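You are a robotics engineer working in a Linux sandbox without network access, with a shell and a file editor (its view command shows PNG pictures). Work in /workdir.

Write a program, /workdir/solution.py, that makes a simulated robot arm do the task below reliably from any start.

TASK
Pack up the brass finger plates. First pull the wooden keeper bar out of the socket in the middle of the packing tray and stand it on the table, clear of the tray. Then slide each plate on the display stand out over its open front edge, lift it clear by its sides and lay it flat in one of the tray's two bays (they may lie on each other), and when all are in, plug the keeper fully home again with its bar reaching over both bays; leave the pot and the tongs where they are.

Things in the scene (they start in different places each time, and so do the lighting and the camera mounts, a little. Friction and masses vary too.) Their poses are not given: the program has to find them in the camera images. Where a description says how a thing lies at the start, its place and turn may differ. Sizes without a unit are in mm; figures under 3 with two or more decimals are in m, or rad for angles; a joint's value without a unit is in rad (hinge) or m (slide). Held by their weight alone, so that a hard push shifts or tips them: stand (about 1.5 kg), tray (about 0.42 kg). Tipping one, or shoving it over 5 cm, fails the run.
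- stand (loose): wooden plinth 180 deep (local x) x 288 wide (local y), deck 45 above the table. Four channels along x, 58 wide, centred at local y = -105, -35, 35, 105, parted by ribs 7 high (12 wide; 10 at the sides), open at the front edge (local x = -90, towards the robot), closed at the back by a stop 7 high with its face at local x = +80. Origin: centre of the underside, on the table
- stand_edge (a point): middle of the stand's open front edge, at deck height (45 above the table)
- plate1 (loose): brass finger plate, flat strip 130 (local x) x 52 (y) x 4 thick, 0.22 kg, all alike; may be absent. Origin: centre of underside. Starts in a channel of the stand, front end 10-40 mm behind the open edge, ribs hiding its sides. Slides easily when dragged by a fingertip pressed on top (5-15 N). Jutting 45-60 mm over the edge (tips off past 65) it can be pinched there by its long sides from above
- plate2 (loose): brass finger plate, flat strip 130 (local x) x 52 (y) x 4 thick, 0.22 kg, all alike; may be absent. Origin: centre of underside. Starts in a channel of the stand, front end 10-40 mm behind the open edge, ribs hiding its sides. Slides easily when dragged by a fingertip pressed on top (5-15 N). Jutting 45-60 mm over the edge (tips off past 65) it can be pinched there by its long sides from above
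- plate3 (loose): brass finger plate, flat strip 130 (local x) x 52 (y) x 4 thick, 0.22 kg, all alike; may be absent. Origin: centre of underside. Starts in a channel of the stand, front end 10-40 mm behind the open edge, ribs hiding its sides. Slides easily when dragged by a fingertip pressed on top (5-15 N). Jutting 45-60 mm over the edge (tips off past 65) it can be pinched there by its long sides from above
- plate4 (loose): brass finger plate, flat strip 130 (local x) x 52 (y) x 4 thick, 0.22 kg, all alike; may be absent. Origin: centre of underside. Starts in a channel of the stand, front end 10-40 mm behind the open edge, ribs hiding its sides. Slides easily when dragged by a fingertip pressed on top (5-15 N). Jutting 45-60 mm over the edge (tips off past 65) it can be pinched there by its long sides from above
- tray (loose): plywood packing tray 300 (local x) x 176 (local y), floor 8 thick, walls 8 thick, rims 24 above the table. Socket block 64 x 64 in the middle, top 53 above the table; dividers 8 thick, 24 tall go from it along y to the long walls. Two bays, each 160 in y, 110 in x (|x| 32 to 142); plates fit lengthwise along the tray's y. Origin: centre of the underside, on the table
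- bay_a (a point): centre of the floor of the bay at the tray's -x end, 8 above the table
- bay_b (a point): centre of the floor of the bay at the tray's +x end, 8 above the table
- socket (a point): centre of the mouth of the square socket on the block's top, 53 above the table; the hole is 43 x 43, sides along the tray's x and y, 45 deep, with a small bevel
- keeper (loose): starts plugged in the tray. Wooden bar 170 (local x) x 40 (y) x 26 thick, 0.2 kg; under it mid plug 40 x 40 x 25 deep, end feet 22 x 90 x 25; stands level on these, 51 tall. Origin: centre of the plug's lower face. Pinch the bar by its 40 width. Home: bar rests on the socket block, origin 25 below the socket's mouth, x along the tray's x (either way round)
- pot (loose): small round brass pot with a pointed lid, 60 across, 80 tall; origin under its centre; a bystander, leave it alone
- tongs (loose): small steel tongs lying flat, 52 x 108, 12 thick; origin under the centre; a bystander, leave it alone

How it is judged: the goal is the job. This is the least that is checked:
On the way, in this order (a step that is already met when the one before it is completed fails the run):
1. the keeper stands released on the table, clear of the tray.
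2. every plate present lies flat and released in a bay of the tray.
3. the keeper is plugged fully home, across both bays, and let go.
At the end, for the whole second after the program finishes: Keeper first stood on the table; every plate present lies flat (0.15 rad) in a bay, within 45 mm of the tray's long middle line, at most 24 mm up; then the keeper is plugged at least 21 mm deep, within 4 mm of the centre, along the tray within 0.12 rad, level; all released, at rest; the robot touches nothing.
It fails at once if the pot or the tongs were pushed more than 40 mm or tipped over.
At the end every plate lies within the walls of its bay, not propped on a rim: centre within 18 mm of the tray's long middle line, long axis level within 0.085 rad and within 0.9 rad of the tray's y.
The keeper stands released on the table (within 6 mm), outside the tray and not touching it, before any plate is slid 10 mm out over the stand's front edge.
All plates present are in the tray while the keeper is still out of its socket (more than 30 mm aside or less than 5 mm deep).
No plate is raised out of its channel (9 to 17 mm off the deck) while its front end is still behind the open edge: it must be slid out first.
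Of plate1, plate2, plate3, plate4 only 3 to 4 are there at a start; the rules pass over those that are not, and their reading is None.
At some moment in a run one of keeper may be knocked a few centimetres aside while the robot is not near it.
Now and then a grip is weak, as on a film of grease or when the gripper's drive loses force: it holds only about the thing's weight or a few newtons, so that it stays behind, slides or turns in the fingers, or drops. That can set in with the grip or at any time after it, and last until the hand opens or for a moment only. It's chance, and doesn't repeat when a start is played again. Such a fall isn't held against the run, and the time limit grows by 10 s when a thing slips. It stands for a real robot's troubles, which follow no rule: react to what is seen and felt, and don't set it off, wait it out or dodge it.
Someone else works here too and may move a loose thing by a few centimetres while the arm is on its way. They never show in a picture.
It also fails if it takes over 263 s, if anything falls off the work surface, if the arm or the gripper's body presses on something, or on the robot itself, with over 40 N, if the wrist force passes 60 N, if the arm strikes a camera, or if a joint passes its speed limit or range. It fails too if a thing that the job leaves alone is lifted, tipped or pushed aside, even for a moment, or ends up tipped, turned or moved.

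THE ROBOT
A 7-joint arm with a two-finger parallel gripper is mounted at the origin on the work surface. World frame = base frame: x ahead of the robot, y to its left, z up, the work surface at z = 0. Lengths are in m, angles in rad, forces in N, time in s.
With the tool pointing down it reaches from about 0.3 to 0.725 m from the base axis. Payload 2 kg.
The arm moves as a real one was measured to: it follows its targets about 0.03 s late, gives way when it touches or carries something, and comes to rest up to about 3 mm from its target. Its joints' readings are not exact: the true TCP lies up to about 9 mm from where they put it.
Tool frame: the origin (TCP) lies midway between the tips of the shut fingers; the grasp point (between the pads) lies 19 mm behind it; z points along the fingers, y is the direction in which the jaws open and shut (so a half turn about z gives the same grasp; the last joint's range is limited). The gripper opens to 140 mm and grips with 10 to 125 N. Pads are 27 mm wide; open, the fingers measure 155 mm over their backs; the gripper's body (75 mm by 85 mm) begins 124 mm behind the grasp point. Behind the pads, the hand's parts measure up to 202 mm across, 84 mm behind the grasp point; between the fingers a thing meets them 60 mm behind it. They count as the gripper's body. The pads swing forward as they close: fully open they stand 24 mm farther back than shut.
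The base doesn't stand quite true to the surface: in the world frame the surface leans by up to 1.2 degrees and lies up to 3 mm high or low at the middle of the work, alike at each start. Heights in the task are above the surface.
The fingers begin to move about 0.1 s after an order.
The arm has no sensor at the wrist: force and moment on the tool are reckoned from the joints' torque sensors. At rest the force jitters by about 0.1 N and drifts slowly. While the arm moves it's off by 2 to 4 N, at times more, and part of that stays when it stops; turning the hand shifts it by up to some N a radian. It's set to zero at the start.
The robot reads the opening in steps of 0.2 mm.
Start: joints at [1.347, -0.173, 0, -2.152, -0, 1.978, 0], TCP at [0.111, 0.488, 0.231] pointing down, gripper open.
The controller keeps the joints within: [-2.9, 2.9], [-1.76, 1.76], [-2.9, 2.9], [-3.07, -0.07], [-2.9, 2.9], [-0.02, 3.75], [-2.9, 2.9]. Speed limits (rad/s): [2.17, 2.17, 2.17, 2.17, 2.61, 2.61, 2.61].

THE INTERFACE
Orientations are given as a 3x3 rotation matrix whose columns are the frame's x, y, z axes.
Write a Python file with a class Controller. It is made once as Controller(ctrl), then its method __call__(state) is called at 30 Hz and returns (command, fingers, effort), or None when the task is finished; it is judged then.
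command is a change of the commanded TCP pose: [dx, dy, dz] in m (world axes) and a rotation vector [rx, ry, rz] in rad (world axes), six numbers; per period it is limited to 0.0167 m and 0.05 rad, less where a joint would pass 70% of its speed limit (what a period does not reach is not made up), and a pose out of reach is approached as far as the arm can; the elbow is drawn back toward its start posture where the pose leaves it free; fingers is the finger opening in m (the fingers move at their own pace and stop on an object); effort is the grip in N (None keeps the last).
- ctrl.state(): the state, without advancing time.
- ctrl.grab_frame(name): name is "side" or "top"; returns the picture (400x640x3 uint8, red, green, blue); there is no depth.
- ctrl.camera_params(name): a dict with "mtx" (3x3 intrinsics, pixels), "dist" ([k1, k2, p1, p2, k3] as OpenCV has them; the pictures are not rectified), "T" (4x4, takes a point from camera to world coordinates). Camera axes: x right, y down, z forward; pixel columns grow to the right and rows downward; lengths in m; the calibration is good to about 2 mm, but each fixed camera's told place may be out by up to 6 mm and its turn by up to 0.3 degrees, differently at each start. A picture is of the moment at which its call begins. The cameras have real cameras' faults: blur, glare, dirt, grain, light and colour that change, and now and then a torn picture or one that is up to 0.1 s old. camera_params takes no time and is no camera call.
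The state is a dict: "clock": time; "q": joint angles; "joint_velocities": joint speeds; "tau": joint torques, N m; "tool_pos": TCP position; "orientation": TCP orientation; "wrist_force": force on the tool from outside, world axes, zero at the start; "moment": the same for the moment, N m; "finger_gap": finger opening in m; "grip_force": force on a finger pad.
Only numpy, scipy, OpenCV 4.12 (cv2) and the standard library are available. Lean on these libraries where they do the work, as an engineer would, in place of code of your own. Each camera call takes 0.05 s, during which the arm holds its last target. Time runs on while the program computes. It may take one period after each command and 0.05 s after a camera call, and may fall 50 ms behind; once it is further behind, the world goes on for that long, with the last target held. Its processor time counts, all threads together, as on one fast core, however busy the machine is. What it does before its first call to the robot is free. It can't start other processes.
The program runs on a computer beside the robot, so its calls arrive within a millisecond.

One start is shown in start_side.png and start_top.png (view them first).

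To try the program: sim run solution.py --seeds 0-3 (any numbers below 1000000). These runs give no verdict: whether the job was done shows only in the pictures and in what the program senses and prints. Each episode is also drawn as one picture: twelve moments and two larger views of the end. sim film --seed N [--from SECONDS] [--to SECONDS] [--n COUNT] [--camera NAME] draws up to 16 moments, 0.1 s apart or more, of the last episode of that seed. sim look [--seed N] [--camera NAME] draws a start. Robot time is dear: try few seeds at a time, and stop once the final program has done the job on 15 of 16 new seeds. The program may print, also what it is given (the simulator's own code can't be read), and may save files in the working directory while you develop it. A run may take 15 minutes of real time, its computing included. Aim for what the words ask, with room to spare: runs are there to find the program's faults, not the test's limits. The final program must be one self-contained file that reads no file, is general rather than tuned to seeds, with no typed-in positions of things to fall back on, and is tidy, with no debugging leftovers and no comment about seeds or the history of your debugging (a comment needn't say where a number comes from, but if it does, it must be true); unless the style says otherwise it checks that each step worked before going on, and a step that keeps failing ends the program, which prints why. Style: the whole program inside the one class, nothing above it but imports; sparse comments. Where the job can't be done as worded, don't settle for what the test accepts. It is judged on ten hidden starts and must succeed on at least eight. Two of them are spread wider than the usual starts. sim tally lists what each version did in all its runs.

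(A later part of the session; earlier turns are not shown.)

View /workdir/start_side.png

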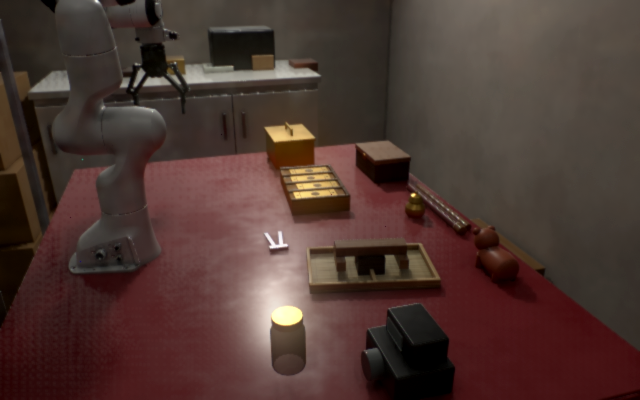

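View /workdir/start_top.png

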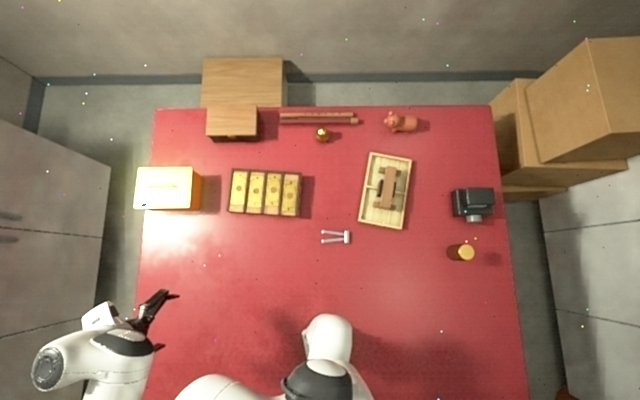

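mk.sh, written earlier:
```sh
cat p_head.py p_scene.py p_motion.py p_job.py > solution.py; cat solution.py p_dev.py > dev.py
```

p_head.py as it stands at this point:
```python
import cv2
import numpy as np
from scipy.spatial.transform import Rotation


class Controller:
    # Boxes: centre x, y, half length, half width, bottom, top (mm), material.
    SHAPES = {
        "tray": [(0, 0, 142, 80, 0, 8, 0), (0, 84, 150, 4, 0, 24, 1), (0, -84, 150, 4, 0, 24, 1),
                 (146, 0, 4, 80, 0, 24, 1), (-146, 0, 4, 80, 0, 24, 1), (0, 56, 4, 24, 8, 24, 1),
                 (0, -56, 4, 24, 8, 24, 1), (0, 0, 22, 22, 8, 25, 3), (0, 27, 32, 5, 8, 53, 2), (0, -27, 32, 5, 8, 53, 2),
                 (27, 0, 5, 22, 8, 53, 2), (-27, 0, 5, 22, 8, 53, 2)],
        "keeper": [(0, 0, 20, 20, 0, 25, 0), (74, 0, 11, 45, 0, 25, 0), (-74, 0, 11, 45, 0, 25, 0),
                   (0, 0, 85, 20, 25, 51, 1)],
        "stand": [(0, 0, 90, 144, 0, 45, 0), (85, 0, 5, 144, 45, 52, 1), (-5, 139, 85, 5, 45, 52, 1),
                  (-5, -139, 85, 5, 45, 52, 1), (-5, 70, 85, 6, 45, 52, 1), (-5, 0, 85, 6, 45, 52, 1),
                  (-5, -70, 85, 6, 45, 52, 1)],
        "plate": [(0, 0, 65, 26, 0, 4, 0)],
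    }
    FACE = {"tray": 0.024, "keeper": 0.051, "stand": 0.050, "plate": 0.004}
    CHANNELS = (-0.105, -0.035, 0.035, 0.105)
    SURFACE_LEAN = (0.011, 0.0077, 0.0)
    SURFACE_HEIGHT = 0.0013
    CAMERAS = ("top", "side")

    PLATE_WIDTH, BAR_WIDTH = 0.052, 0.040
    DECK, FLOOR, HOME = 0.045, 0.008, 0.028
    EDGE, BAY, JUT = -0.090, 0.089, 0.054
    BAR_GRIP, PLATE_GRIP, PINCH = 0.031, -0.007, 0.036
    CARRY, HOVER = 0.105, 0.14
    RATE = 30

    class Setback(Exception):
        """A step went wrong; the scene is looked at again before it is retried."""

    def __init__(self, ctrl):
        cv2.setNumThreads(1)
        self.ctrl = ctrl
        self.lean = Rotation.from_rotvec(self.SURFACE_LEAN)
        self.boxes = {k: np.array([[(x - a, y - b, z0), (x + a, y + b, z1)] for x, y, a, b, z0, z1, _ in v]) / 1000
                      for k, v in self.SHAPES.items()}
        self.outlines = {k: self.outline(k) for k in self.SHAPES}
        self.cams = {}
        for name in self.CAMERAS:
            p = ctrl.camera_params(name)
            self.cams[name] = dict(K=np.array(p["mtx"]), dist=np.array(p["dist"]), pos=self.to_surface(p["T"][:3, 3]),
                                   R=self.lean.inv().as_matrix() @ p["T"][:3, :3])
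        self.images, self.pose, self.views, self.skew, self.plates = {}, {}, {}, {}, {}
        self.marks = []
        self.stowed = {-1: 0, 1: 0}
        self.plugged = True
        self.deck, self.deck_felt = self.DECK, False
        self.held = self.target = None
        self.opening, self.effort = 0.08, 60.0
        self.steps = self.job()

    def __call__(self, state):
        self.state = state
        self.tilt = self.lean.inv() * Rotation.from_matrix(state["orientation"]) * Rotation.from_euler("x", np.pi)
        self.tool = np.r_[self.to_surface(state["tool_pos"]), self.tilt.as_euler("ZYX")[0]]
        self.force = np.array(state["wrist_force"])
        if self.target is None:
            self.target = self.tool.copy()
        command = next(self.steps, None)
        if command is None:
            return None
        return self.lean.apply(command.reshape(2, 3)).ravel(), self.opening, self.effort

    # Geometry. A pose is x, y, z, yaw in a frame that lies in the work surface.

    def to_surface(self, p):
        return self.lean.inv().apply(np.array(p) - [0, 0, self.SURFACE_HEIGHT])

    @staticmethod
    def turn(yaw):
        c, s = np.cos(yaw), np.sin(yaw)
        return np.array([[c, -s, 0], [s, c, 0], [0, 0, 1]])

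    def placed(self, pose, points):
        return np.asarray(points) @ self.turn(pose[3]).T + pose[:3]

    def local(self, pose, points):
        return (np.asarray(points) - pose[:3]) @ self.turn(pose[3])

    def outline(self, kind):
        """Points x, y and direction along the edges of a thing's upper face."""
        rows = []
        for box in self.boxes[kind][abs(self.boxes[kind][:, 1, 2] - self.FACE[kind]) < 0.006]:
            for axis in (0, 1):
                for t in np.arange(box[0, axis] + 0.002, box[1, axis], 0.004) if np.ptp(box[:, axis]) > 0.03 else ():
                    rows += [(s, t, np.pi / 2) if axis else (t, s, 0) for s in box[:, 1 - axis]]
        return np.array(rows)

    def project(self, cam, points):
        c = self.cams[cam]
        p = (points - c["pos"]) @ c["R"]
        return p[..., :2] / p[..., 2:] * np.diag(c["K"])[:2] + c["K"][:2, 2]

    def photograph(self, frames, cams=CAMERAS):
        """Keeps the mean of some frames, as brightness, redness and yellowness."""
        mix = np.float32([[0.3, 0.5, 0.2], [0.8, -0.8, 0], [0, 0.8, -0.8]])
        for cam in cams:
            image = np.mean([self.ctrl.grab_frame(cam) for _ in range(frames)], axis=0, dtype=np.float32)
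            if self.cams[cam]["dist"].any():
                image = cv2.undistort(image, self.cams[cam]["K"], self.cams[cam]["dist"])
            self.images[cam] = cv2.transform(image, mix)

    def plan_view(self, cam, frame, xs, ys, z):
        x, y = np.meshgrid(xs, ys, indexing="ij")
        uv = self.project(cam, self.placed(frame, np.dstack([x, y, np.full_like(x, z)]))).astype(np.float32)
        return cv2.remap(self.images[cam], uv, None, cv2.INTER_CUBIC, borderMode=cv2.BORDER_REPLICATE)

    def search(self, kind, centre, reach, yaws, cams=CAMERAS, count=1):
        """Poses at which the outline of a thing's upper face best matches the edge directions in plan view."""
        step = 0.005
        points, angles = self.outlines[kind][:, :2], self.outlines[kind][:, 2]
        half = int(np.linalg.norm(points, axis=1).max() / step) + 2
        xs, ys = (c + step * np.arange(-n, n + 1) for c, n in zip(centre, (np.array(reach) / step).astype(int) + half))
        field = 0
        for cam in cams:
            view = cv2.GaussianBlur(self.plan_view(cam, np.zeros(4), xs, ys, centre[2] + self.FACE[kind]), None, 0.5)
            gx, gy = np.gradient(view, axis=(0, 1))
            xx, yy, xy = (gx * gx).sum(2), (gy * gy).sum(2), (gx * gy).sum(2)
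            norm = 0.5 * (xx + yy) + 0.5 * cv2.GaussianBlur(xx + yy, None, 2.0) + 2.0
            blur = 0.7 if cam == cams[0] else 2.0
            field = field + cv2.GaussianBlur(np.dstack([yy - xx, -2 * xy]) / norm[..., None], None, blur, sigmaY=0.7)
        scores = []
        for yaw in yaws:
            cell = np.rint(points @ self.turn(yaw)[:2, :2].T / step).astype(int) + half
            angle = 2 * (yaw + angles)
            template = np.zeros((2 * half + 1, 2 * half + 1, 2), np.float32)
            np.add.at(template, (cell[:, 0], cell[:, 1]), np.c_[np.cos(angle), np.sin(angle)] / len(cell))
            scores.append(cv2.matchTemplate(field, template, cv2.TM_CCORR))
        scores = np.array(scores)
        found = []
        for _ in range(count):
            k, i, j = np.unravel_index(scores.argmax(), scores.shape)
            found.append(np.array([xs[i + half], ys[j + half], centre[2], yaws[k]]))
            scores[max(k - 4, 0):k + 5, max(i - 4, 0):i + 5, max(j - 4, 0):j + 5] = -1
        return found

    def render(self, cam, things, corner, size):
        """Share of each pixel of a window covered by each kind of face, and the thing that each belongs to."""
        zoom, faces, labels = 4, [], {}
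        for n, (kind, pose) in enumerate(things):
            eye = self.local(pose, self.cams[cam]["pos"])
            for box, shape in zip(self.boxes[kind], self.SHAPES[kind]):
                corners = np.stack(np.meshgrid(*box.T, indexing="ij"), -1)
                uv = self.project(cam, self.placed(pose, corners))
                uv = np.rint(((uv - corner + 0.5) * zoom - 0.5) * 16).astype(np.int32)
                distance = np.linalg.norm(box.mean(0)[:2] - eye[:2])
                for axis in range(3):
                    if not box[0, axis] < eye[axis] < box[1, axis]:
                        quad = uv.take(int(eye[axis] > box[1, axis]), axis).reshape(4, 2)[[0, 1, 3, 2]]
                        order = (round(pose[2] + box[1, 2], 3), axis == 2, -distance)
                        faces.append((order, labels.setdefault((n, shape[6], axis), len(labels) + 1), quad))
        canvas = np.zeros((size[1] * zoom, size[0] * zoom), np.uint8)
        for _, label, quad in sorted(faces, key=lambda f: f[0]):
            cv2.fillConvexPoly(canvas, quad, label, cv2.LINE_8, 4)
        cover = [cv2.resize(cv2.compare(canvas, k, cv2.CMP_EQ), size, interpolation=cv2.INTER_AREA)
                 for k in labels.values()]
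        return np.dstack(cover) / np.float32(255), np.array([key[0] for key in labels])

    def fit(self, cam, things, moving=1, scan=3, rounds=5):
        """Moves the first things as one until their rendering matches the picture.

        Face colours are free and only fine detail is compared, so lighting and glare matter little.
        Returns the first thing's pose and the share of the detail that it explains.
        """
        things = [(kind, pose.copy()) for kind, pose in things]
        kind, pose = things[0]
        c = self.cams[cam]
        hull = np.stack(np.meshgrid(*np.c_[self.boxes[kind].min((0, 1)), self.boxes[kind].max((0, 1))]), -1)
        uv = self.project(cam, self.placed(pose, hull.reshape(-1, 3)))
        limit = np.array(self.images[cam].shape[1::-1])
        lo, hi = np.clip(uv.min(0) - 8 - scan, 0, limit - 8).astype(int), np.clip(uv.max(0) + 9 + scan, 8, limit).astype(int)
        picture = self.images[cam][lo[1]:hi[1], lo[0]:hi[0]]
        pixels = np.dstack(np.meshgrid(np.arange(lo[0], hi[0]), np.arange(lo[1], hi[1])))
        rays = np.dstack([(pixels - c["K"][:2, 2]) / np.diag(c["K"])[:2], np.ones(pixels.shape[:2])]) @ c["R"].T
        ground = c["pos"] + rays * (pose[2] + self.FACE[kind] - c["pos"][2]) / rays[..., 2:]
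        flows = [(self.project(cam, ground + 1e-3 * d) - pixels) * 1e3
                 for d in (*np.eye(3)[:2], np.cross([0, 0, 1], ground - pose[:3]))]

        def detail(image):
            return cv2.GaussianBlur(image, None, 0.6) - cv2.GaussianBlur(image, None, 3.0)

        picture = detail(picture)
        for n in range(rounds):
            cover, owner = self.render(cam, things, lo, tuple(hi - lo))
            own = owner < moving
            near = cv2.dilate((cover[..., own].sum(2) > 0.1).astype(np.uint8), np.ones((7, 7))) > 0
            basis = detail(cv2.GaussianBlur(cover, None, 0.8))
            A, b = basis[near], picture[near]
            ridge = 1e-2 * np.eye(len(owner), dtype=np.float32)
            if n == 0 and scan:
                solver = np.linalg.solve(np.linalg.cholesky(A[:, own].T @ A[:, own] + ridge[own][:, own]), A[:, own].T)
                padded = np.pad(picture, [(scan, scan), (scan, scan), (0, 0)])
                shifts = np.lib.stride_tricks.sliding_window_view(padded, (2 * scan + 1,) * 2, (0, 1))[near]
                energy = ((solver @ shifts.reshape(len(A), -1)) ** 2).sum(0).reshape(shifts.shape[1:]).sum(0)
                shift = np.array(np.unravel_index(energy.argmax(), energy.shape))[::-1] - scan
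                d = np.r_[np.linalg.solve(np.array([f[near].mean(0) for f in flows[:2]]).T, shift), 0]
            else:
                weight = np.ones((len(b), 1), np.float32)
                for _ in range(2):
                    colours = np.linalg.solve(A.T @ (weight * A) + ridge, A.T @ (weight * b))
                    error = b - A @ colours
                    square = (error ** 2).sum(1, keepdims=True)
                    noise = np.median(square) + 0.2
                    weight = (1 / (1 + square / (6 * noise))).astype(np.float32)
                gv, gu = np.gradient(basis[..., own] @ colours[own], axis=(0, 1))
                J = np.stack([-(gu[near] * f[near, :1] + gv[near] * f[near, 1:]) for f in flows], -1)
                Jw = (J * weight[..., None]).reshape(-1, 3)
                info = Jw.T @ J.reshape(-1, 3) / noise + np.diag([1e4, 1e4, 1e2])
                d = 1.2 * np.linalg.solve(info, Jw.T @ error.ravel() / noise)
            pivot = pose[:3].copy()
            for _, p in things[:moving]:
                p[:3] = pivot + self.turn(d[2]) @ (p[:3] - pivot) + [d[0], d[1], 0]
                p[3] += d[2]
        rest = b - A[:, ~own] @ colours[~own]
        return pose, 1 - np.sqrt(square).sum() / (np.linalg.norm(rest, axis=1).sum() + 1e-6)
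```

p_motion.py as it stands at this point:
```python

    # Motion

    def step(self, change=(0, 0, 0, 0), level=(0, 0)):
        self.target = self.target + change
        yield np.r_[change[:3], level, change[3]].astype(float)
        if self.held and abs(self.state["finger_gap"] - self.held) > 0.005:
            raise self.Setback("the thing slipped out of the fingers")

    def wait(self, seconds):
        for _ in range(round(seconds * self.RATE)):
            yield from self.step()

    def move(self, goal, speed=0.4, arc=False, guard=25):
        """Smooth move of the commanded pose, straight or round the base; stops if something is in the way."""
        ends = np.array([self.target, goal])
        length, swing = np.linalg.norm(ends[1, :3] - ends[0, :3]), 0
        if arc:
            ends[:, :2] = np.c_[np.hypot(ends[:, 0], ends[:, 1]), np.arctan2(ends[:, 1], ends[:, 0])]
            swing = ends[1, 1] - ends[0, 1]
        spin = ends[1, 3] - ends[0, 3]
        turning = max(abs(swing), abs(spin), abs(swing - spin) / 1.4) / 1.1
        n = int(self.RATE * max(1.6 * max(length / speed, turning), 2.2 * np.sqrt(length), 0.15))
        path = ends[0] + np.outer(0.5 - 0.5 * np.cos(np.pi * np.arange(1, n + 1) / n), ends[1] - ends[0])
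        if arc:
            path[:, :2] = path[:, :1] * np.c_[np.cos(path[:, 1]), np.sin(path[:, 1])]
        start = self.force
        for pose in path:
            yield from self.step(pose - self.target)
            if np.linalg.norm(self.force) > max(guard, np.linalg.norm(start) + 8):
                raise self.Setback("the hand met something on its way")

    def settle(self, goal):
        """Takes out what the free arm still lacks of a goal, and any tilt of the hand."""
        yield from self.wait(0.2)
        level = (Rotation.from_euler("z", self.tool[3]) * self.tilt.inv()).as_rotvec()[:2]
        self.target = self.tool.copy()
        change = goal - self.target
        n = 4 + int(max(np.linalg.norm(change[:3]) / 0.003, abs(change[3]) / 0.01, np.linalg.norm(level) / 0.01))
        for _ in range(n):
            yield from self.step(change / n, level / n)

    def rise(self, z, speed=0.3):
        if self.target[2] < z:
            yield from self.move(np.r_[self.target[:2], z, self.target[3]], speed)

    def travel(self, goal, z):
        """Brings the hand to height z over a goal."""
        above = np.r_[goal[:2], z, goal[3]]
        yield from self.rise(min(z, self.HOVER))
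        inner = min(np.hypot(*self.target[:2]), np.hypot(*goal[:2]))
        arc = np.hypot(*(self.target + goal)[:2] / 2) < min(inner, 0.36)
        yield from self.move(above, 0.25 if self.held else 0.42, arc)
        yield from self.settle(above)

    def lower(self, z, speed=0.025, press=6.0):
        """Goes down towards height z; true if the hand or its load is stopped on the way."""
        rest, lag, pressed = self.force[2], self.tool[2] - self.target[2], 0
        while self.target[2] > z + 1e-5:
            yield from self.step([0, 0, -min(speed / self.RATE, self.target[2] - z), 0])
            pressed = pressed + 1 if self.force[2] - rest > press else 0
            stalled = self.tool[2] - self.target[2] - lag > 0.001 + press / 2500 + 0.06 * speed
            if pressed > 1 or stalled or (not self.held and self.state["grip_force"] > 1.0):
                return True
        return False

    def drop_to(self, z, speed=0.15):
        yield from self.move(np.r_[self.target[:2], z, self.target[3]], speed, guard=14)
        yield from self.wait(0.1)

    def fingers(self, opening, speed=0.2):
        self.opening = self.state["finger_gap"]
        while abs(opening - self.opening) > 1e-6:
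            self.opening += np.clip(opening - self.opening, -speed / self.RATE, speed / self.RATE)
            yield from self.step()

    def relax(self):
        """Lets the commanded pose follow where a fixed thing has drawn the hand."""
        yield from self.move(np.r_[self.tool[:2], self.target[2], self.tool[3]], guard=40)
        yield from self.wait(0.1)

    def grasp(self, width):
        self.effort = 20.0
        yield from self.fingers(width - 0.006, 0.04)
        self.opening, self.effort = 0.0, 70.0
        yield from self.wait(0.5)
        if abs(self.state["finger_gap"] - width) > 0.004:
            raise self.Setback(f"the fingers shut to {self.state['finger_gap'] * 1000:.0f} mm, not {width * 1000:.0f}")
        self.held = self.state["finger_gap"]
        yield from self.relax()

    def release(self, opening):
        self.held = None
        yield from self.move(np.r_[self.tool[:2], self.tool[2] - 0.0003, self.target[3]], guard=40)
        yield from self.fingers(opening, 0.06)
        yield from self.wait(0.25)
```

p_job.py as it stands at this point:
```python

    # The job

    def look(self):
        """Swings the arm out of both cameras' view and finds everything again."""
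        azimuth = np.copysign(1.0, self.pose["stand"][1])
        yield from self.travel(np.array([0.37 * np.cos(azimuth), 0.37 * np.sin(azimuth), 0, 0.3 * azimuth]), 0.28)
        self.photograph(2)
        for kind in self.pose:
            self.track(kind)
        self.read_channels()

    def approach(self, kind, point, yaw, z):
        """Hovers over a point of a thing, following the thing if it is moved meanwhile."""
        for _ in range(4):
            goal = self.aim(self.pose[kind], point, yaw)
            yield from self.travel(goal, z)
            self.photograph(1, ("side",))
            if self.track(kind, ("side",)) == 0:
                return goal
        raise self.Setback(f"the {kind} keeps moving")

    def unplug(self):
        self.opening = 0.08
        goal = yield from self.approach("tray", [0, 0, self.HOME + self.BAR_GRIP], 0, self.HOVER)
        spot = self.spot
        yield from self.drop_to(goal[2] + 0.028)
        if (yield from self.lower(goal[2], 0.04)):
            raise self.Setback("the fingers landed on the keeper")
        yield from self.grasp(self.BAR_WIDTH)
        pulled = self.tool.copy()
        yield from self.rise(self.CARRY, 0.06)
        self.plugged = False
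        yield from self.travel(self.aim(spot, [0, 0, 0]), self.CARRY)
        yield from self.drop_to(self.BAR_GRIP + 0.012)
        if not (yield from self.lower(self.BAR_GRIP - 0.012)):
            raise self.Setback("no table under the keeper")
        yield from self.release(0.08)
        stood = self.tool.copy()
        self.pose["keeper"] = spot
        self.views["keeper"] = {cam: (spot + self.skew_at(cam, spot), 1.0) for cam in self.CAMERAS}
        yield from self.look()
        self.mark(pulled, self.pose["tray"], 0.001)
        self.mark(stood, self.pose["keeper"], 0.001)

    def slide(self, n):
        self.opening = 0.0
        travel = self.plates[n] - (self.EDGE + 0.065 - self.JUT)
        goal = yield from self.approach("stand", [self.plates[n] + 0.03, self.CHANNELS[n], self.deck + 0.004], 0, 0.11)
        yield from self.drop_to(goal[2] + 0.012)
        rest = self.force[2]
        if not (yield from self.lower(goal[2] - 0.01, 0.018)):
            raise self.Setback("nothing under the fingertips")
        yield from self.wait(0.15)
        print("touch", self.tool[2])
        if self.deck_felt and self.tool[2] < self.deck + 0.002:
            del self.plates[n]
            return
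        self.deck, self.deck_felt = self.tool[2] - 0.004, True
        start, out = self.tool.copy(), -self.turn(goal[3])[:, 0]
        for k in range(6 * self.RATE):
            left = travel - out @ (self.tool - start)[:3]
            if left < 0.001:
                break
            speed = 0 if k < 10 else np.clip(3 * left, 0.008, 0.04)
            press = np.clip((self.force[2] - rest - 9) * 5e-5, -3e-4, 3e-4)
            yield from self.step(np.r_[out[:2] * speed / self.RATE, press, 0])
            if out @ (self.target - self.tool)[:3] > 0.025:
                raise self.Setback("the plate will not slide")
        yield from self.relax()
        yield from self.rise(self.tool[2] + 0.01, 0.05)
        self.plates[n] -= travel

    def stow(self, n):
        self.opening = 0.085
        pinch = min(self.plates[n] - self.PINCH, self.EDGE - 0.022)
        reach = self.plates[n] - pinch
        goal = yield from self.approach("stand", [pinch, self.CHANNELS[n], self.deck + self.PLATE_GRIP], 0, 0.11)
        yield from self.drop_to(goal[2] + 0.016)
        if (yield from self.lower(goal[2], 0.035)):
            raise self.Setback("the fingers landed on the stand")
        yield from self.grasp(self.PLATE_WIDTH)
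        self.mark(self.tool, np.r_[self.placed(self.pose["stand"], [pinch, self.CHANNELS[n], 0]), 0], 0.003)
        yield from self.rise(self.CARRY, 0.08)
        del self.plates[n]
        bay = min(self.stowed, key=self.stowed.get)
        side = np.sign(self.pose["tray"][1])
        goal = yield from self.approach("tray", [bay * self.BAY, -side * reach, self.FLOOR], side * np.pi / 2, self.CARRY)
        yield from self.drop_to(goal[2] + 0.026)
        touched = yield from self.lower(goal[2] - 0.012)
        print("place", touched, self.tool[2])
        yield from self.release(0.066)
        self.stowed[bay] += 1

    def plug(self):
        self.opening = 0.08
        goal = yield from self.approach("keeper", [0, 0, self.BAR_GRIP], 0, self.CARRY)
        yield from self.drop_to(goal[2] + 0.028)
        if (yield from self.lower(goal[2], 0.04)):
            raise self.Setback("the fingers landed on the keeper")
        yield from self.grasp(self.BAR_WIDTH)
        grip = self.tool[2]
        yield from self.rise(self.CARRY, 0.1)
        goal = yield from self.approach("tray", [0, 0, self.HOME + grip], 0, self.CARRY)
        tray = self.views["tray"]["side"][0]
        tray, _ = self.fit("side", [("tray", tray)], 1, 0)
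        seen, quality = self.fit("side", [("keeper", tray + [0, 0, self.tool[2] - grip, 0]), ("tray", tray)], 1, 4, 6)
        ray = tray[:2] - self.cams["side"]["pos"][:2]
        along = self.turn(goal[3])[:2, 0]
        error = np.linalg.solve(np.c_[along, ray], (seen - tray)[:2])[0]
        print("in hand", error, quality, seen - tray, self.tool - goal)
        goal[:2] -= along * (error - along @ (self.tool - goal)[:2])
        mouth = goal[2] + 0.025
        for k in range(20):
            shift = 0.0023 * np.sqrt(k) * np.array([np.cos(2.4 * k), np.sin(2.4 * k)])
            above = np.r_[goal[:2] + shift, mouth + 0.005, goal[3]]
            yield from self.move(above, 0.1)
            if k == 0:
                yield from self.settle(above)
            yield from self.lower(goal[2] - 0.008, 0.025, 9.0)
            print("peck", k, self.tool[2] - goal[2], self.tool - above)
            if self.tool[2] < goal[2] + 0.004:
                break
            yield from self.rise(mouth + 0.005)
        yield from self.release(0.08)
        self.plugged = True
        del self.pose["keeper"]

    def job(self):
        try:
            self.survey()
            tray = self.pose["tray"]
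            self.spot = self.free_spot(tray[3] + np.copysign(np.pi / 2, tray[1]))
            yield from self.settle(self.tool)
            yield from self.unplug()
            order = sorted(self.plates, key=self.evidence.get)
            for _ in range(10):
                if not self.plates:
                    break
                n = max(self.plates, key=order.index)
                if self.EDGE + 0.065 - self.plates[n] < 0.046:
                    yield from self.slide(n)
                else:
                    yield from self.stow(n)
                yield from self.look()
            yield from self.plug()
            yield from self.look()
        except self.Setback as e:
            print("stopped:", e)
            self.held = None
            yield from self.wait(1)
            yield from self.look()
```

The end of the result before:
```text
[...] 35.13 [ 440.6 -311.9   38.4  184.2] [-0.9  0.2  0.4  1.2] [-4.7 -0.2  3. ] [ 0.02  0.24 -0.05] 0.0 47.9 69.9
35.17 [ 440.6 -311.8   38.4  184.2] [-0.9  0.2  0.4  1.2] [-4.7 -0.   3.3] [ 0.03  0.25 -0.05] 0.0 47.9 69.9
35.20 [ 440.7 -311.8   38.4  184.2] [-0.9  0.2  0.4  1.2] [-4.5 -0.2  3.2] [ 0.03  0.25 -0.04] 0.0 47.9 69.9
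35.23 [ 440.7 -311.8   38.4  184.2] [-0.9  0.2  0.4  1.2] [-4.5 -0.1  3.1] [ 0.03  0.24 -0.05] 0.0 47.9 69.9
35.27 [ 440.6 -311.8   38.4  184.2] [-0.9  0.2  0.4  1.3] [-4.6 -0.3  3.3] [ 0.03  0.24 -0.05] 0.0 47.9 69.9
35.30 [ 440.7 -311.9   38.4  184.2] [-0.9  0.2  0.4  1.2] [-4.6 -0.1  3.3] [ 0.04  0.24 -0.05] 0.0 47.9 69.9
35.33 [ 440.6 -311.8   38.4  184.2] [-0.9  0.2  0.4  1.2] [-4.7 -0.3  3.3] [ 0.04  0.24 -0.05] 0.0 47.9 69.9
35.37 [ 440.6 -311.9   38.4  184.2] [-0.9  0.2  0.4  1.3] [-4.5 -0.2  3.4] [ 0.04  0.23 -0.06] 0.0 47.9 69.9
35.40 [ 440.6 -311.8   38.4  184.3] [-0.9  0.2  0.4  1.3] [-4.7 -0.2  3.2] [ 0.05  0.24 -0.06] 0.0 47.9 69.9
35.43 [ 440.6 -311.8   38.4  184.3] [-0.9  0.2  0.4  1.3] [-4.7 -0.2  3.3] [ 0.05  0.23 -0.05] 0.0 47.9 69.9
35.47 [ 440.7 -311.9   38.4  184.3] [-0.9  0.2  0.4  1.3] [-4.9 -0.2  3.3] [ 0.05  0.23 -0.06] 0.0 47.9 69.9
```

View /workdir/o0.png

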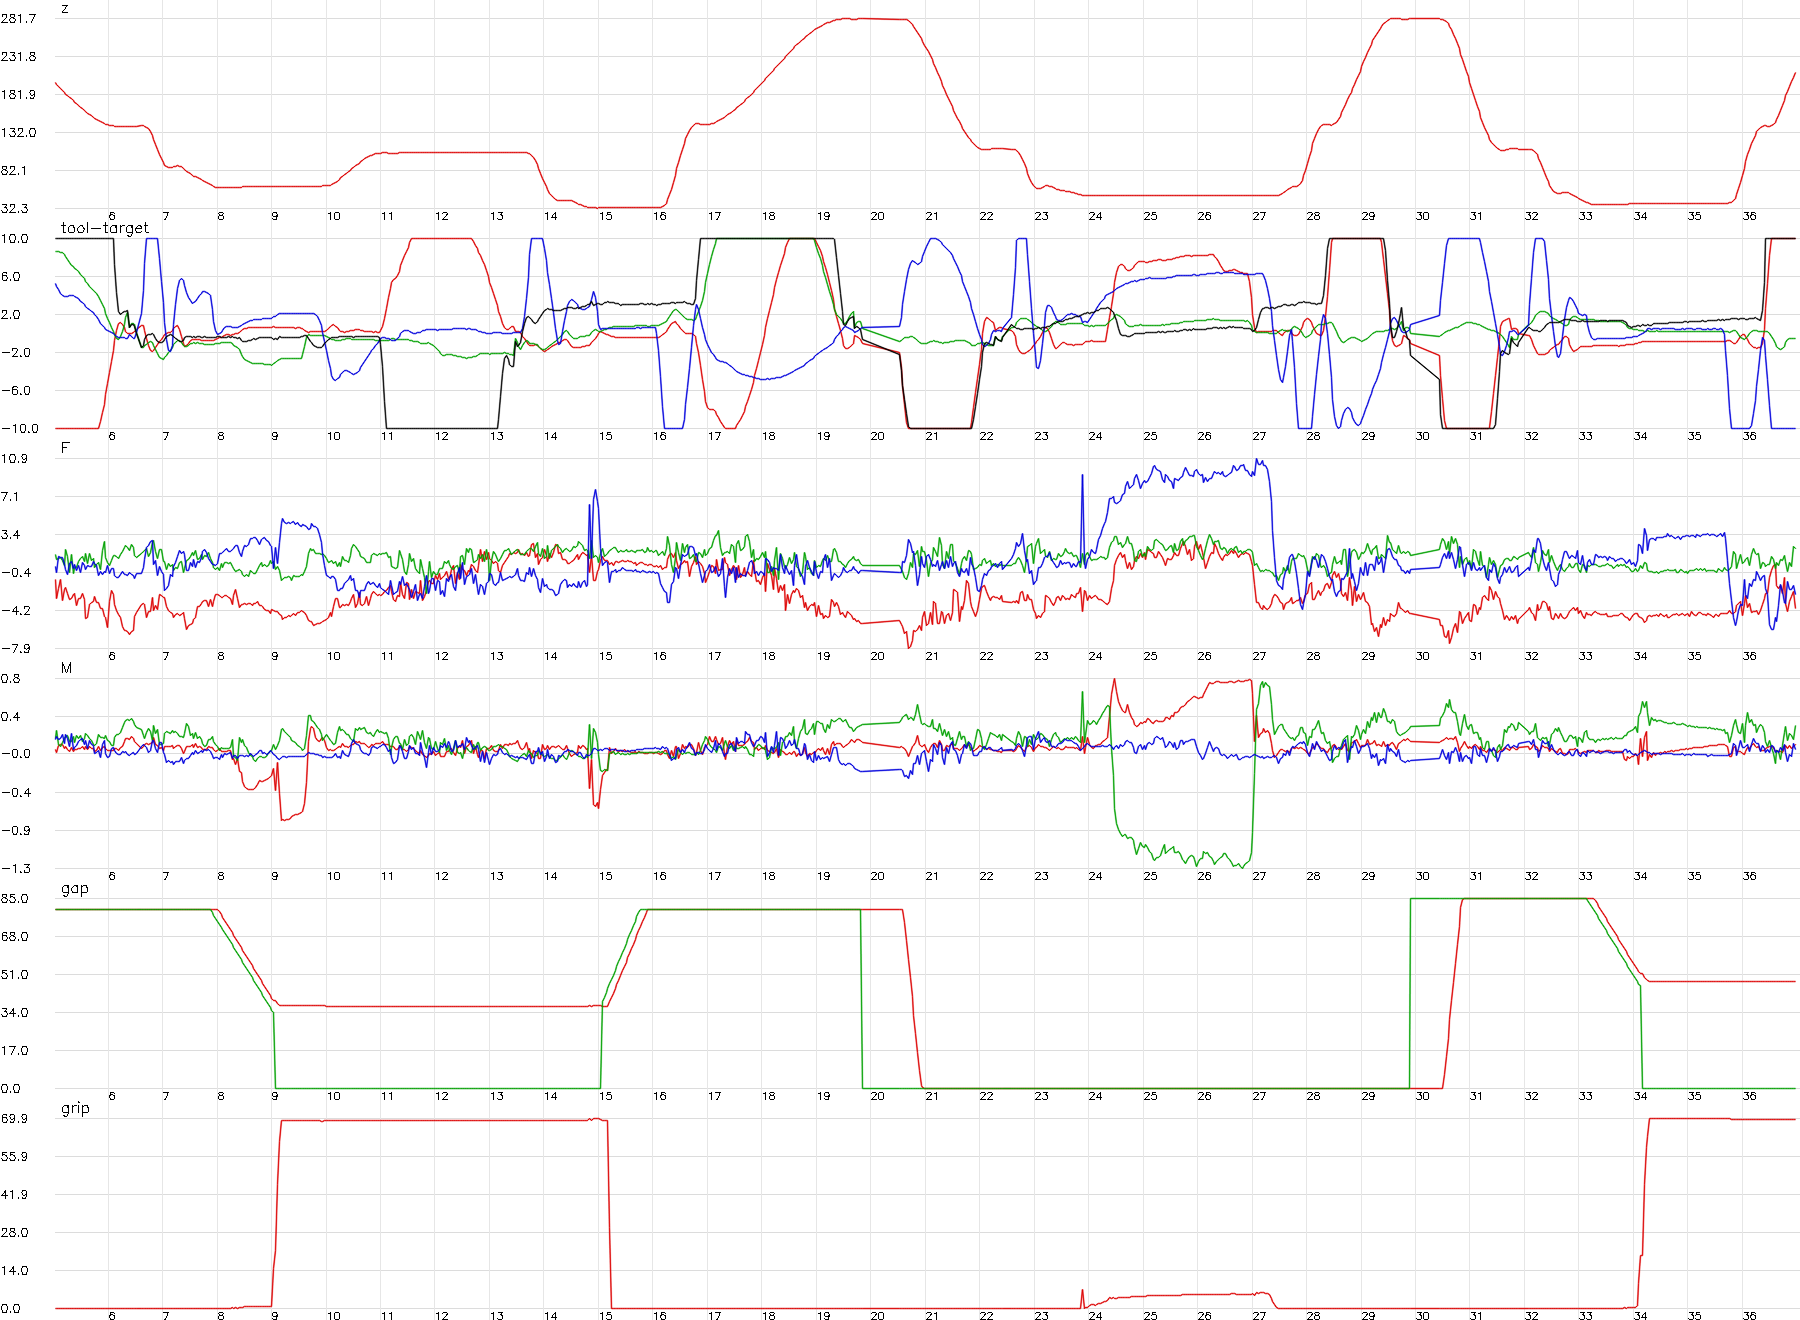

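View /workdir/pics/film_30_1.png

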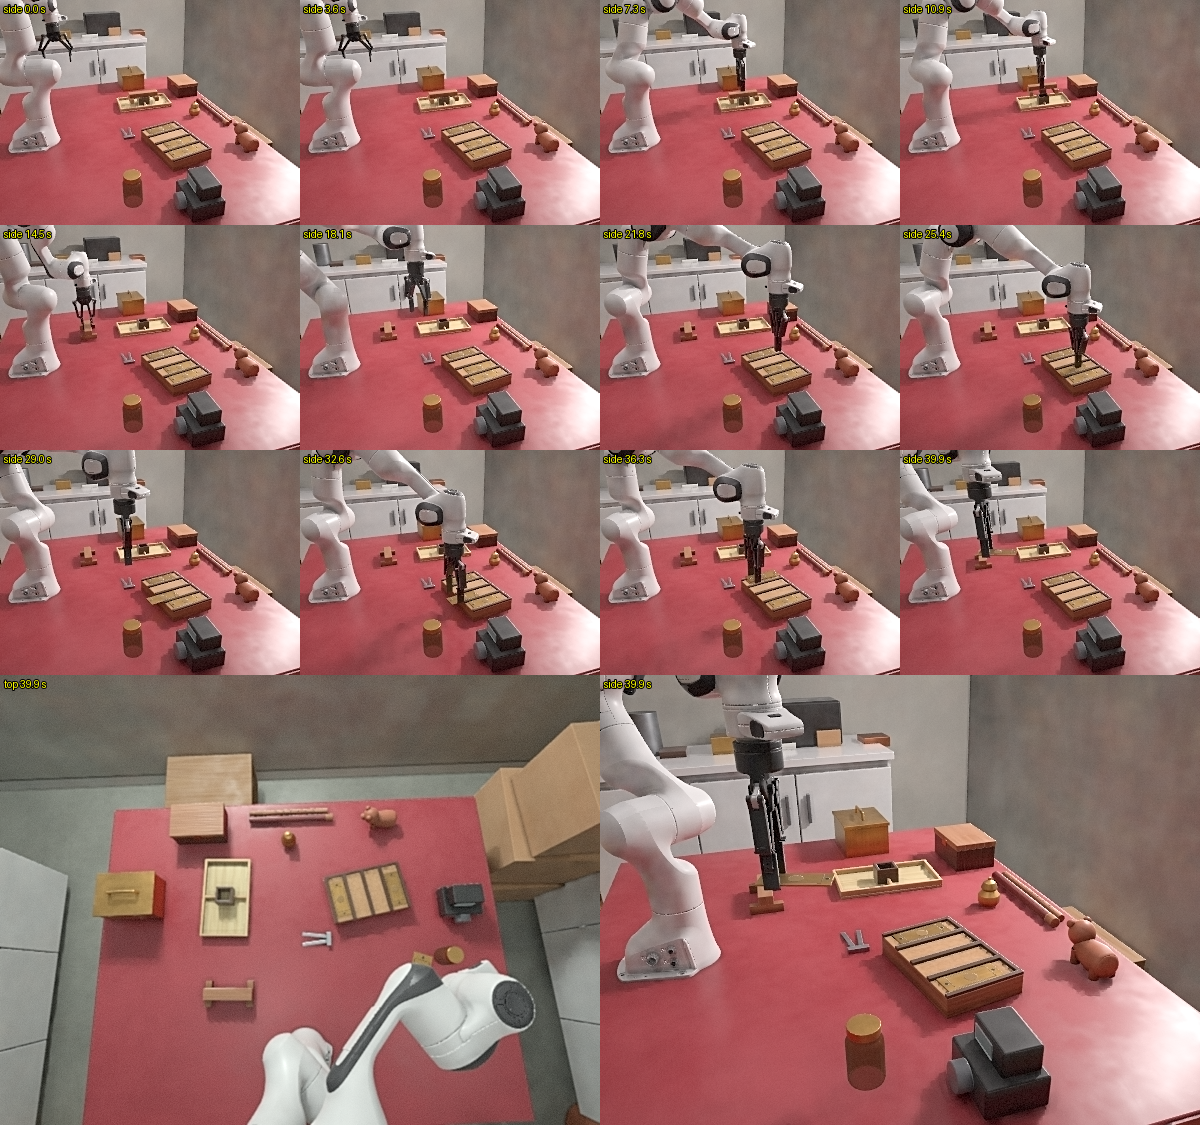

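```bash
cd /workdir; python3 - <<'E'
s=open('p_head.py').read()
s=s.replace("""        if self.target is None:""","""        self.span = state["finger_gap"] + self.FINGER_FLEX * state["grip_force"]
        if self.target is None:""").replace("    RATE = 30","    FINGER_FLEX = 5.5e-5\n    RATE = 30")
open('p_head.py','w').write(s)
s=open('p_motion.py').read()
s=s.replace('abs(self.state["finger_gap"] - self.held) > 0.005','abs(self.span - self.held) > 0.005')
a=s.index("    def grasp"); b=s.index("    def release")
s=s[:a]+'''    def grasp(self, width):
        """Shuts slowly, giving way to the finger that touches first, then grips."""
        x, y, _ = self.turn(self.tool[3]).T
        self.effort, self.opening = 20.0, self.state["finger_gap"]
        rest = x @ self.state["moment"]
        while self.opening > width - 0.012 and self.state["grip_force"] < 8:
            self.opening -= 0.0013
            push = x @ self.state["moment"] - rest
            if self.state["grip_force"] < 0.05:
                rest, push = rest + 0.1 * push, 0
            yield from self.step(np.r_[y * np.clip(push * 0.004, -0.0008, 0.0008), 0])
        self.opening, self.effort = 0.0, 70.0
        yield from self.wait(0.4)
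        if abs(self.span - width) > 0.004:
            raise self.Setback(f"the fingers shut to {self.span * 1000:.0f} mm, not {width * 1000:.0f}")
        self.held = self.span
        yield from self.relax()

'''+s[b:]
open('p_motion.py','w').write(s)
s=open('p_job.py').read()
s=s.replace("0.3 * azimuth]), 0.28)","0.3 * azimuth]), 0.34)").replace("""        self.opening = 0.08
        goal = yield from self.approach("tray", [0, 0, self.HOME + self.BAR_GRIP]""","""        self.opening = 0.10
        goal = yield from self.approach("tray", [0, 0, self.HOME + self.BAR_GRIP]""")
s=s.replace("""            self.held = None
            yield from self.wait(1)
""","""            self.held = None
            yield from self.wait(1)
            self.opening = 0.07
            yield from self.wait(0.5)
""")
open('p_job.py','w').write(s)
E
sh mk.sh; rm d/r*; time sim run dev.py --seeds 0-3
```

```text
seed 0: ran (148.57 s, 7.22 s of it while the program computed)
  peaks (forces smoothed over 0.04 s; joint_speed as a share of its limit): {'wrist_N': 11.83, 'joint_speed': 0.49}; upsets: ['keeper knocked at 45.2 s']
  printed:
    0.0 survey {'tray': array([ 0.5725, -0.2402,  0.    ,  0.1852]), 'stand': array([ 0.5772,  0.2451,  0.    , -0.1706])} {0: (-11, 2.05), 1: (5, 2.36), 2: (-8, 2.06), 3: (3, 2.48)}
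    21.0 look {'tray': [572.4, -239.0, 186.1, 0.48, 0.5], 'stand': [577.1, 244.9, -170.6, 0.53, 0.48], 'keeper': [296.2, -292.6, -1388.4, 0.57, 0.3]} {0: (-11, 1.87), 1: (5, 2.0), 2: (-8, 1.78), 3: (3, 1.87)} deck 45.0
    21.0 mark [-0.1838  0.983 ] -5.3
    21.0 mark [0.9835 0.1812] -9.1
    touch 0.04884330026801466
    31.6 look {'tray': [572.4, -238.9, 186.0, 0.48, 0.5], 'stand': [577.4, 244.7, -172.2, 0.53, 0.5], 'keeper': [296.1, -292.8, -1389.2, 0.56, 0.29]} {0: (-11, 1.7), 1: (-78, 2.02), 2: (-8, 1.78), 3: (2, 1.88)} deck 44.8
    36.6 mark [0.1757 0.9844] -7.8
    place True 0.006677762942475623
    47.7 look {'tray': [572.6, -239.0, 186.7, 0.48, 0.47], 'stand': [577.4, 244.4, -170.0, 0.54, 0.49], 'keeper': [312.7, -342.0, -1389.8, 0.57, 0.2]} {0: (-11, 1.89), 2: (-8, 1.79), 3: (2, 1.88)} deck 44.8
    touch 0.04866333837190388
    58.0 look {'tray': [572.6, -239.0, 186.7, 0.48, 0.47], 'stand': [577.3, 244.1, -169.2, 0.53, 0.52], 'keeper': [312.7, -342.0, -1391.4, 0.56, 0.2]} {0: (-78, 1.9), 2: (-8, 1.83), 3: (2, 1.92)} deck 44.7
    63.3 mark [0.1705 0.9854] -8.6
    place True 0.0066694968602361284
    74.2 look {'tray': [572.6, -239.1, 185.7, 0.47, 0.46], 'stand': [577.2, 243.9, -168.3, 0.54, 0.52], 'keeper': [312.7, -342.0, -1390.5, 0.57, 0.2]} {2: (-8, 1.84), 3: (2, 1.95)} deck 44.7
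    touch 0.04892123603545605
    84.5 look {'tray': [572.6, -239.2, 185.8, 0.47, 0.46], 'stand': [577.1, 244.0, -171.7, 0.51, 0.54], 'keeper': [312.7, -342.0, -1391.1, 0.56, 0.2]} {2: (-9, 1.62), 3: (-78, 2.24)} deck 44.9
    89.5 mark [0.1746 0.9846] -8.2
    place True 0.010076844666511719
    101.2 look {'tray': [572.6, -238.9, 186.8, 0.46, 0.45], 'stand': [576.8, 243.9, -166.4, 0.51, 0.55], 'keeper': [312.7, -342.0, -1389.8, 0.57, 0.2]} {2: (-8, 1.7)} deck 44.9
    touch 0.04895227871275125
    111.0 look {'tray': [572.6, -238.8, 186.9, 0.45, 0.45], 'stand': [577.0, 243.8, -168.7, 0.51, 0.56], 'keeper': [312.8, -342.1, -1391.7, 0.56, 0.2]} {2: (-79, 2.27)} deck 45.0
    115.9 mark [0.172  0.9851] -8.7
    place True 0.01042144970136864
    127.5 look {'tray': [572.7, -238.6, 185.5, 0.44, 0.44], 'stand': [576.6, 243.8, -166.2, 0.51, 0.58], 'keeper': [312.7, -342.0, -1390.6, 0.57, 0.2]} {} deck 45.0
    in hand -0.0017308991030210506 0.41764712 [-0.002  -0.0011  0.073   0.031 ] [ 0.0002 -0.0008  0.045   0.0007]
    peck 0 0.02414057305274142 [-0.0013  0.0008 -0.0059 -0.0002]
    peck 1 0.024314061020676486 [-0.0012  0.0008 -0.0057 -0.0003]
    peck 2 0.00047235465364772744 [-0.0011  0.001  -0.0295 -0.0001]
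    146.8 look {'tray': [572.2, -238.6, 185.9, 0.42, 0.37], 'stand': [576.5, 243.7, -165.9, 0.51, 0.57]} {} deck 45.0
    /workdir/d/r17992286706.pkl
seed 1: ran (127.34 s, 7.46 s of it while the program computed)
  peaks (forces smoothed over 0.04 s; joint_speed as a share of its limit): {'wrist_N': 11.61, 'joint_speed': 0.49}; upsets: ['keeper knocked at 37.3 s']
  printed:
    0.0 survey {'tray': array([ 0.5509,  0.2774,  0.    , -0.0452]), 'stand': array([ 0.5414, -0.2452,  0.    ,  0.1809])} {0: (-11, 1.21), 1: (4, 1.71), 2: (-7, 0.64), 3: (-7, 1.74)}
    20.0 look {'tray': [551.5, 282.6, -48.8, 0.53, 0.48], 'stand': [541.4, -245.1, 180.7, 0.67, 0.6], 'keeper': [229.7, 304.9, 1534.8, 0.62, 0.59]} {0: (-11, 0.87), 1: (3, 1.28), 2: (-10, 0.28), 3: (-7, 1.12)} deck 45.0
    20.0 mark [0.0476 0.9989] -14.7
    20.0 mark [-0.9991  0.0422] -4.9
    touch 0.048899978451934986
    30.6 look {'tray': [551.3, 282.8, -48.1, 0.53, 0.48], 'stand': [541.5, -245.2, 182.4, 0.66, 0.59], 'keeper': [229.6, 305.0, 1530.2, 0.61, 0.61]} {0: (-12, 0.92), 1: (-75, 1.85), 2: (-10, 0.31), 3: (-7, 1.06)} deck 44.9
    35.6 mark [-0.1826  0.9832] -13.4
    place True 0.0066184171295582085
    47.5 look {'tray': [551.7, 282.9, -44.7, 0.51, 0.45], 'stand': [541.6, -245.2, 180.8, 0.7, 0.61], 'keeper': [196.4, 271.5, 1527.7, 0.59, 0.64]} {0: (-12, 0.88), 2: (-10, 0.27), 3: (-7, 1.11)} deck 44.9
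    touch 0.04862010809543833
    57.6 look {'tray': [551.7, 282.9, -44.6, 0.51, 0.45], 'stand': [541.6, -245.3, 182.0, 0.68, 0.61], 'keeper': [196.4, 271.7, 1531.3, 0.6, 0.64]} {0: (-12, 0.91), 2: (-10, 0.27), 3: (-76, 1.96)} deck 44.6
    62.9 mark [-0.1828  0.9832] -13.0
    place True 0.006624631305101369
    74.3 look {'tray': [551.8, 283.0, -46.7, 0.5, 0.43], 'stand': [541.6, -245.3, 181.0, 0.72, 0.64], 'keeper': [196.5, 271.6, 1527.0, 0.59, 0.64]} {0: (-12, 0.89), 2: (-10, 0.27)} deck 44.6
    touch 0.049070306603810156
    84.0 look {'tray': [551.8, 283.0, -46.7, 0.5, 0.43], 'stand': [541.7, -245.2, 181.2, 0.7, 0.66], 'keeper': [196.3, 271.7, 1529.8, 0.6, 0.64]} {0: (-76, 1.72), 2: (-11, 0.29)} deck 45.1
    89.5 mark [-0.1822  0.9833] -13.3
    place True 0.010467244738368731
    101.5 look {'tray': [551.9, 283.0, -46.2, 0.49, 0.45], 'stand': [541.5, -245.2, 180.0, 0.74, 0.68], 'keeper': [196.2, 271.7, 1529.3, 0.6, 0.64]} {2: (-9, 0.29)} deck 45.1
    touch 0.044776721340718556
    108.3 look {'tray': [551.9, 283.0, -46.1, 0.49, 0.45], 'stand': [541.5, -245.3, 180.0, 0.74, 0.68], 'keeper': [196.4, 271.6, 1532.3, 0.6, 0.64]} {} deck 45.1
    in hand -0.002481548078473933 0.4351027 [-0.0032 -0.0027  0.0727 -0.0034] [ 0.0006 -0.      0.0447 -0.0005]
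    peck 0 0.000512489648875826 [-0.0014 -0.0006 -0.0295 -0.    ]
    125.7 look {'tray': [551.5, 282.7, -44.7, 0.5, 0.5], 'stand': [541.5, -245.3, 180.1, 0.73, 0.68]} {} deck 45.1
    /workdir/d/r17992286338.pkl
seed 2: ran (41.23 s, 3.04 s of it while the program computed)
  peaks (forces smoothed over 0.04 s; joint_speed as a share of its limit): {'wrist_N': 11.33, 'joint_speed': 0.49}
  printed:
    0.0 survey {'tray': array([ 0.5661, -0.2433,  0.    , -0.2269]), 'stand': array([ 0.5523,  0.2462,  0.    , -0.1624])} {0: (3, 2.55), 1: (3, 2.42), 2: (-1, 0.87), 3: (0, 2.8)}
    20.0 look {'tray': [567.0, -240.4, -225.4, 0.49, 0.42], 'stand': [552.3, 246.1, -162.0, 0.63, 0.33], 'keeper': [286.3, -209.4, -1795.0, 0.6, 0.47]} {0: (3, 1.91), 1: (3, 1.89), 2: (-2, 0.89), 3: (0, 2.07)} deck 45.0
    20.0 mark [0.2264 0.974 ] -9.0
    20.0 mark [ 0.9737 -0.2278] -8.6
    touch 0.0490316125031559
    30.2 look {'tray': [567.1, -240.5, -225.2, 0.49, 0.42], 'stand': [552.2, 248.8, -165.2, 0.58, 0.34], 'keeper': [286.2, -209.5, -1796.6, 0.59, 0.47]} {0: (4, 1.89), 1: (4, 1.84), 2: (-2, 0.84), 3: (-79, 2.27)} deck 45.0
    35.2 mark [0.1676 0.9859] -7.5
    stopped: the thing slipped out of the fingers
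    39.4 look {'tray': [567.1, -240.5, -225.4, 0.48, 0.42], 'stand': [551.8, 248.1, -163.9, 0.58, 0.33], 'keeper': [286.2, -209.5, -1797.0, 0.6, 0.47]} {0: (4, 1.94), 1: (4, 1.76), 2: (-2, 0.86), 3: (-79, 2.3)} deck 45.0
    /workdir/d/r17992284776.pkl
seed 3: ran (148.95 s, 8.57 s of it while the program computed)
  peaks (forces smoothed over 0.04 s; joint_speed as a share of its limit): {'wrist_N': 13.02, 'joint_speed': 0.49}; upsets: ['keeper knocked at 36.5 s']
  printed:
    0.0 survey {'tray': array([0.5667, 0.2611, 0.    , 0.0986]), 'stand': array([ 0.5508, -0.2584,  0.    ,  0.1342])} {0: (-5, 2.23), 1: (-2, 2.08), 2: (4, 2.62), 3: (-9, 2.26)}
    20.9 look {'tray': [566.9, 261.2, 95.7, 0.53, 0.52], 'stand': [550.7, -258.4, 135.0, 0.51, 0.49], 'keeper': [276.4, 240.9, 1661.1, 0.46, 0.48]} {0: (-5, 1.67), 1: (-2, 1.56), 2: (4, 1.87), 3: (-8, 1.47)} deck 45.0
    20.9 mark [-0.0974  0.9952] -1.3
    20.9 mark [-0.995 -0.1  ] 1.4
    touch 0.04871075925143384
    31.2 look {'tray': [566.9, 261.1, 95.8, 0.53, 0.52], 'stand': [551.2, -258.6, 137.7, 0.52, 0.48], 'keeper': [276.1, 241.0, 1660.0, 0.47, 0.48]} {0: (-6, 1.77), 1: (-3, 1.67), 2: (-77, 1.92), 3: (-9, 1.47)} deck 44.7
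    36.3 mark [-0.1409  0.99  ] 0.6
    place True 0.006682211090739779
    47.9 look {'tray': [567.3, 261.5, 96.4, 0.52, 0.46], 'stand': [550.8, -258.5, 136.5, 0.52, 0.48], 'keeper': [231.7, 237.2, 1656.8, 0.45, 0.43]} {0: (-5, 1.65), 1: (-3, 1.59), 3: (-8, 1.46)} deck 44.7
    touch 0.048950198970185155
    58.0 look {'tray': [567.3, 261.6, 96.3, 0.52, 0.46], 'stand': [551.0, -258.5, 140.0, 0.52, 0.5], 'keeper': [231.6, 237.4, 1656.3, 0.45, 0.43]} {0: (-78, 1.93), 1: (-3, 1.58), 3: (-8, 1.49)} deck 45.0
    63.4 mark [-0.1425  0.9898] 0.6
    place True 0.006677835557260351
    76.2 look {'tray': [567.3, 261.7, 96.7, 0.5, 0.43], 'stand': [550.7, -258.5, 138.1, 0.53, 0.47], 'keeper': [231.6, 237.4, 1656.2, 0.45, 0.43]} {1: (-3, 1.59), 3: (-8, 1.47)} deck 45.0
    touch 0.04891178610925845
    86.1 look {'tray': [567.4, 261.6, 97.2, 0.51, 0.43], 'stand': [551.2, -258.8, 142.1, 0.54, 0.5], 'keeper': [231.6, 237.5, 1656.1, 0.45, 0.43]} {1: (-78, 2.06), 3: (-8, 1.5)} deck 44.9
    91.2 mark [-0.1455  0.9894] 0.5
    place True 0.010288453406295164
    103.0 look {'tray': [567.5, 261.5, 98.4, 0.49, 0.41], 'stand': [550.9, -258.7, 139.4, 0.54, 0.47], 'keeper': [231.6, 237.5, 1656.3, 0.45, 0.43]} {3: (-8, 1.5)} deck 44.9
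    touch 0.048609144074287534
    113.0 look {'tray': [567.5, 261.3, 98.6, 0.49, 0.41], 'stand': [550.8, -258.9, 139.9, 0.56, 0.49], 'keeper': [231.6, 237.4, 1656.1, 0.45, 0.43]} {3: (-77, 2.11)} deck 44.6
    118.0 mark [-0.1422  0.9898] 1.6
    place True 0.010498182717971772
    129.4 look {'tray': [567.5, 261.4, 98.4, 0.5, 0.39], 'stand': [550.8, -259.0, 140.5, 0.56, 0.46], 'keeper': [231.6, 237.4, 1656.1, 0.45, 0.44]} {} deck 44.6
    in hand -0.0041897371001976885 0.29231966 [-0.0062 -0.0076  0.0725  0.0139] [ 0.0005 -0.      0.0445  0.0004]
    peck 0 0.0006264835791470122 [-0.0017 -0.0006 -0.0294 -0.0004]
    147.2 look {'tray': [567.1, 261.4, 100.7, 0.5, 0.37], 'stand': [550.8, -259.0, 140.3, 0.56, 0.46]} {} deck 44.6
    /workdir/d/r17992286824.pkl
seed 0 drawn, picture: /workdir/pics/film_34_0.png
seed 1 drawn, picture: /workdir/pics/film_34_1.png
seed 2 drawn, picture: /workdir/pics/film_34_2.png
seed 3 drawn, picture: /workdir/pics/film_34_3.png
4 run

real	5m8.836s
user	0m0.059s
sys	0m0.013s
```

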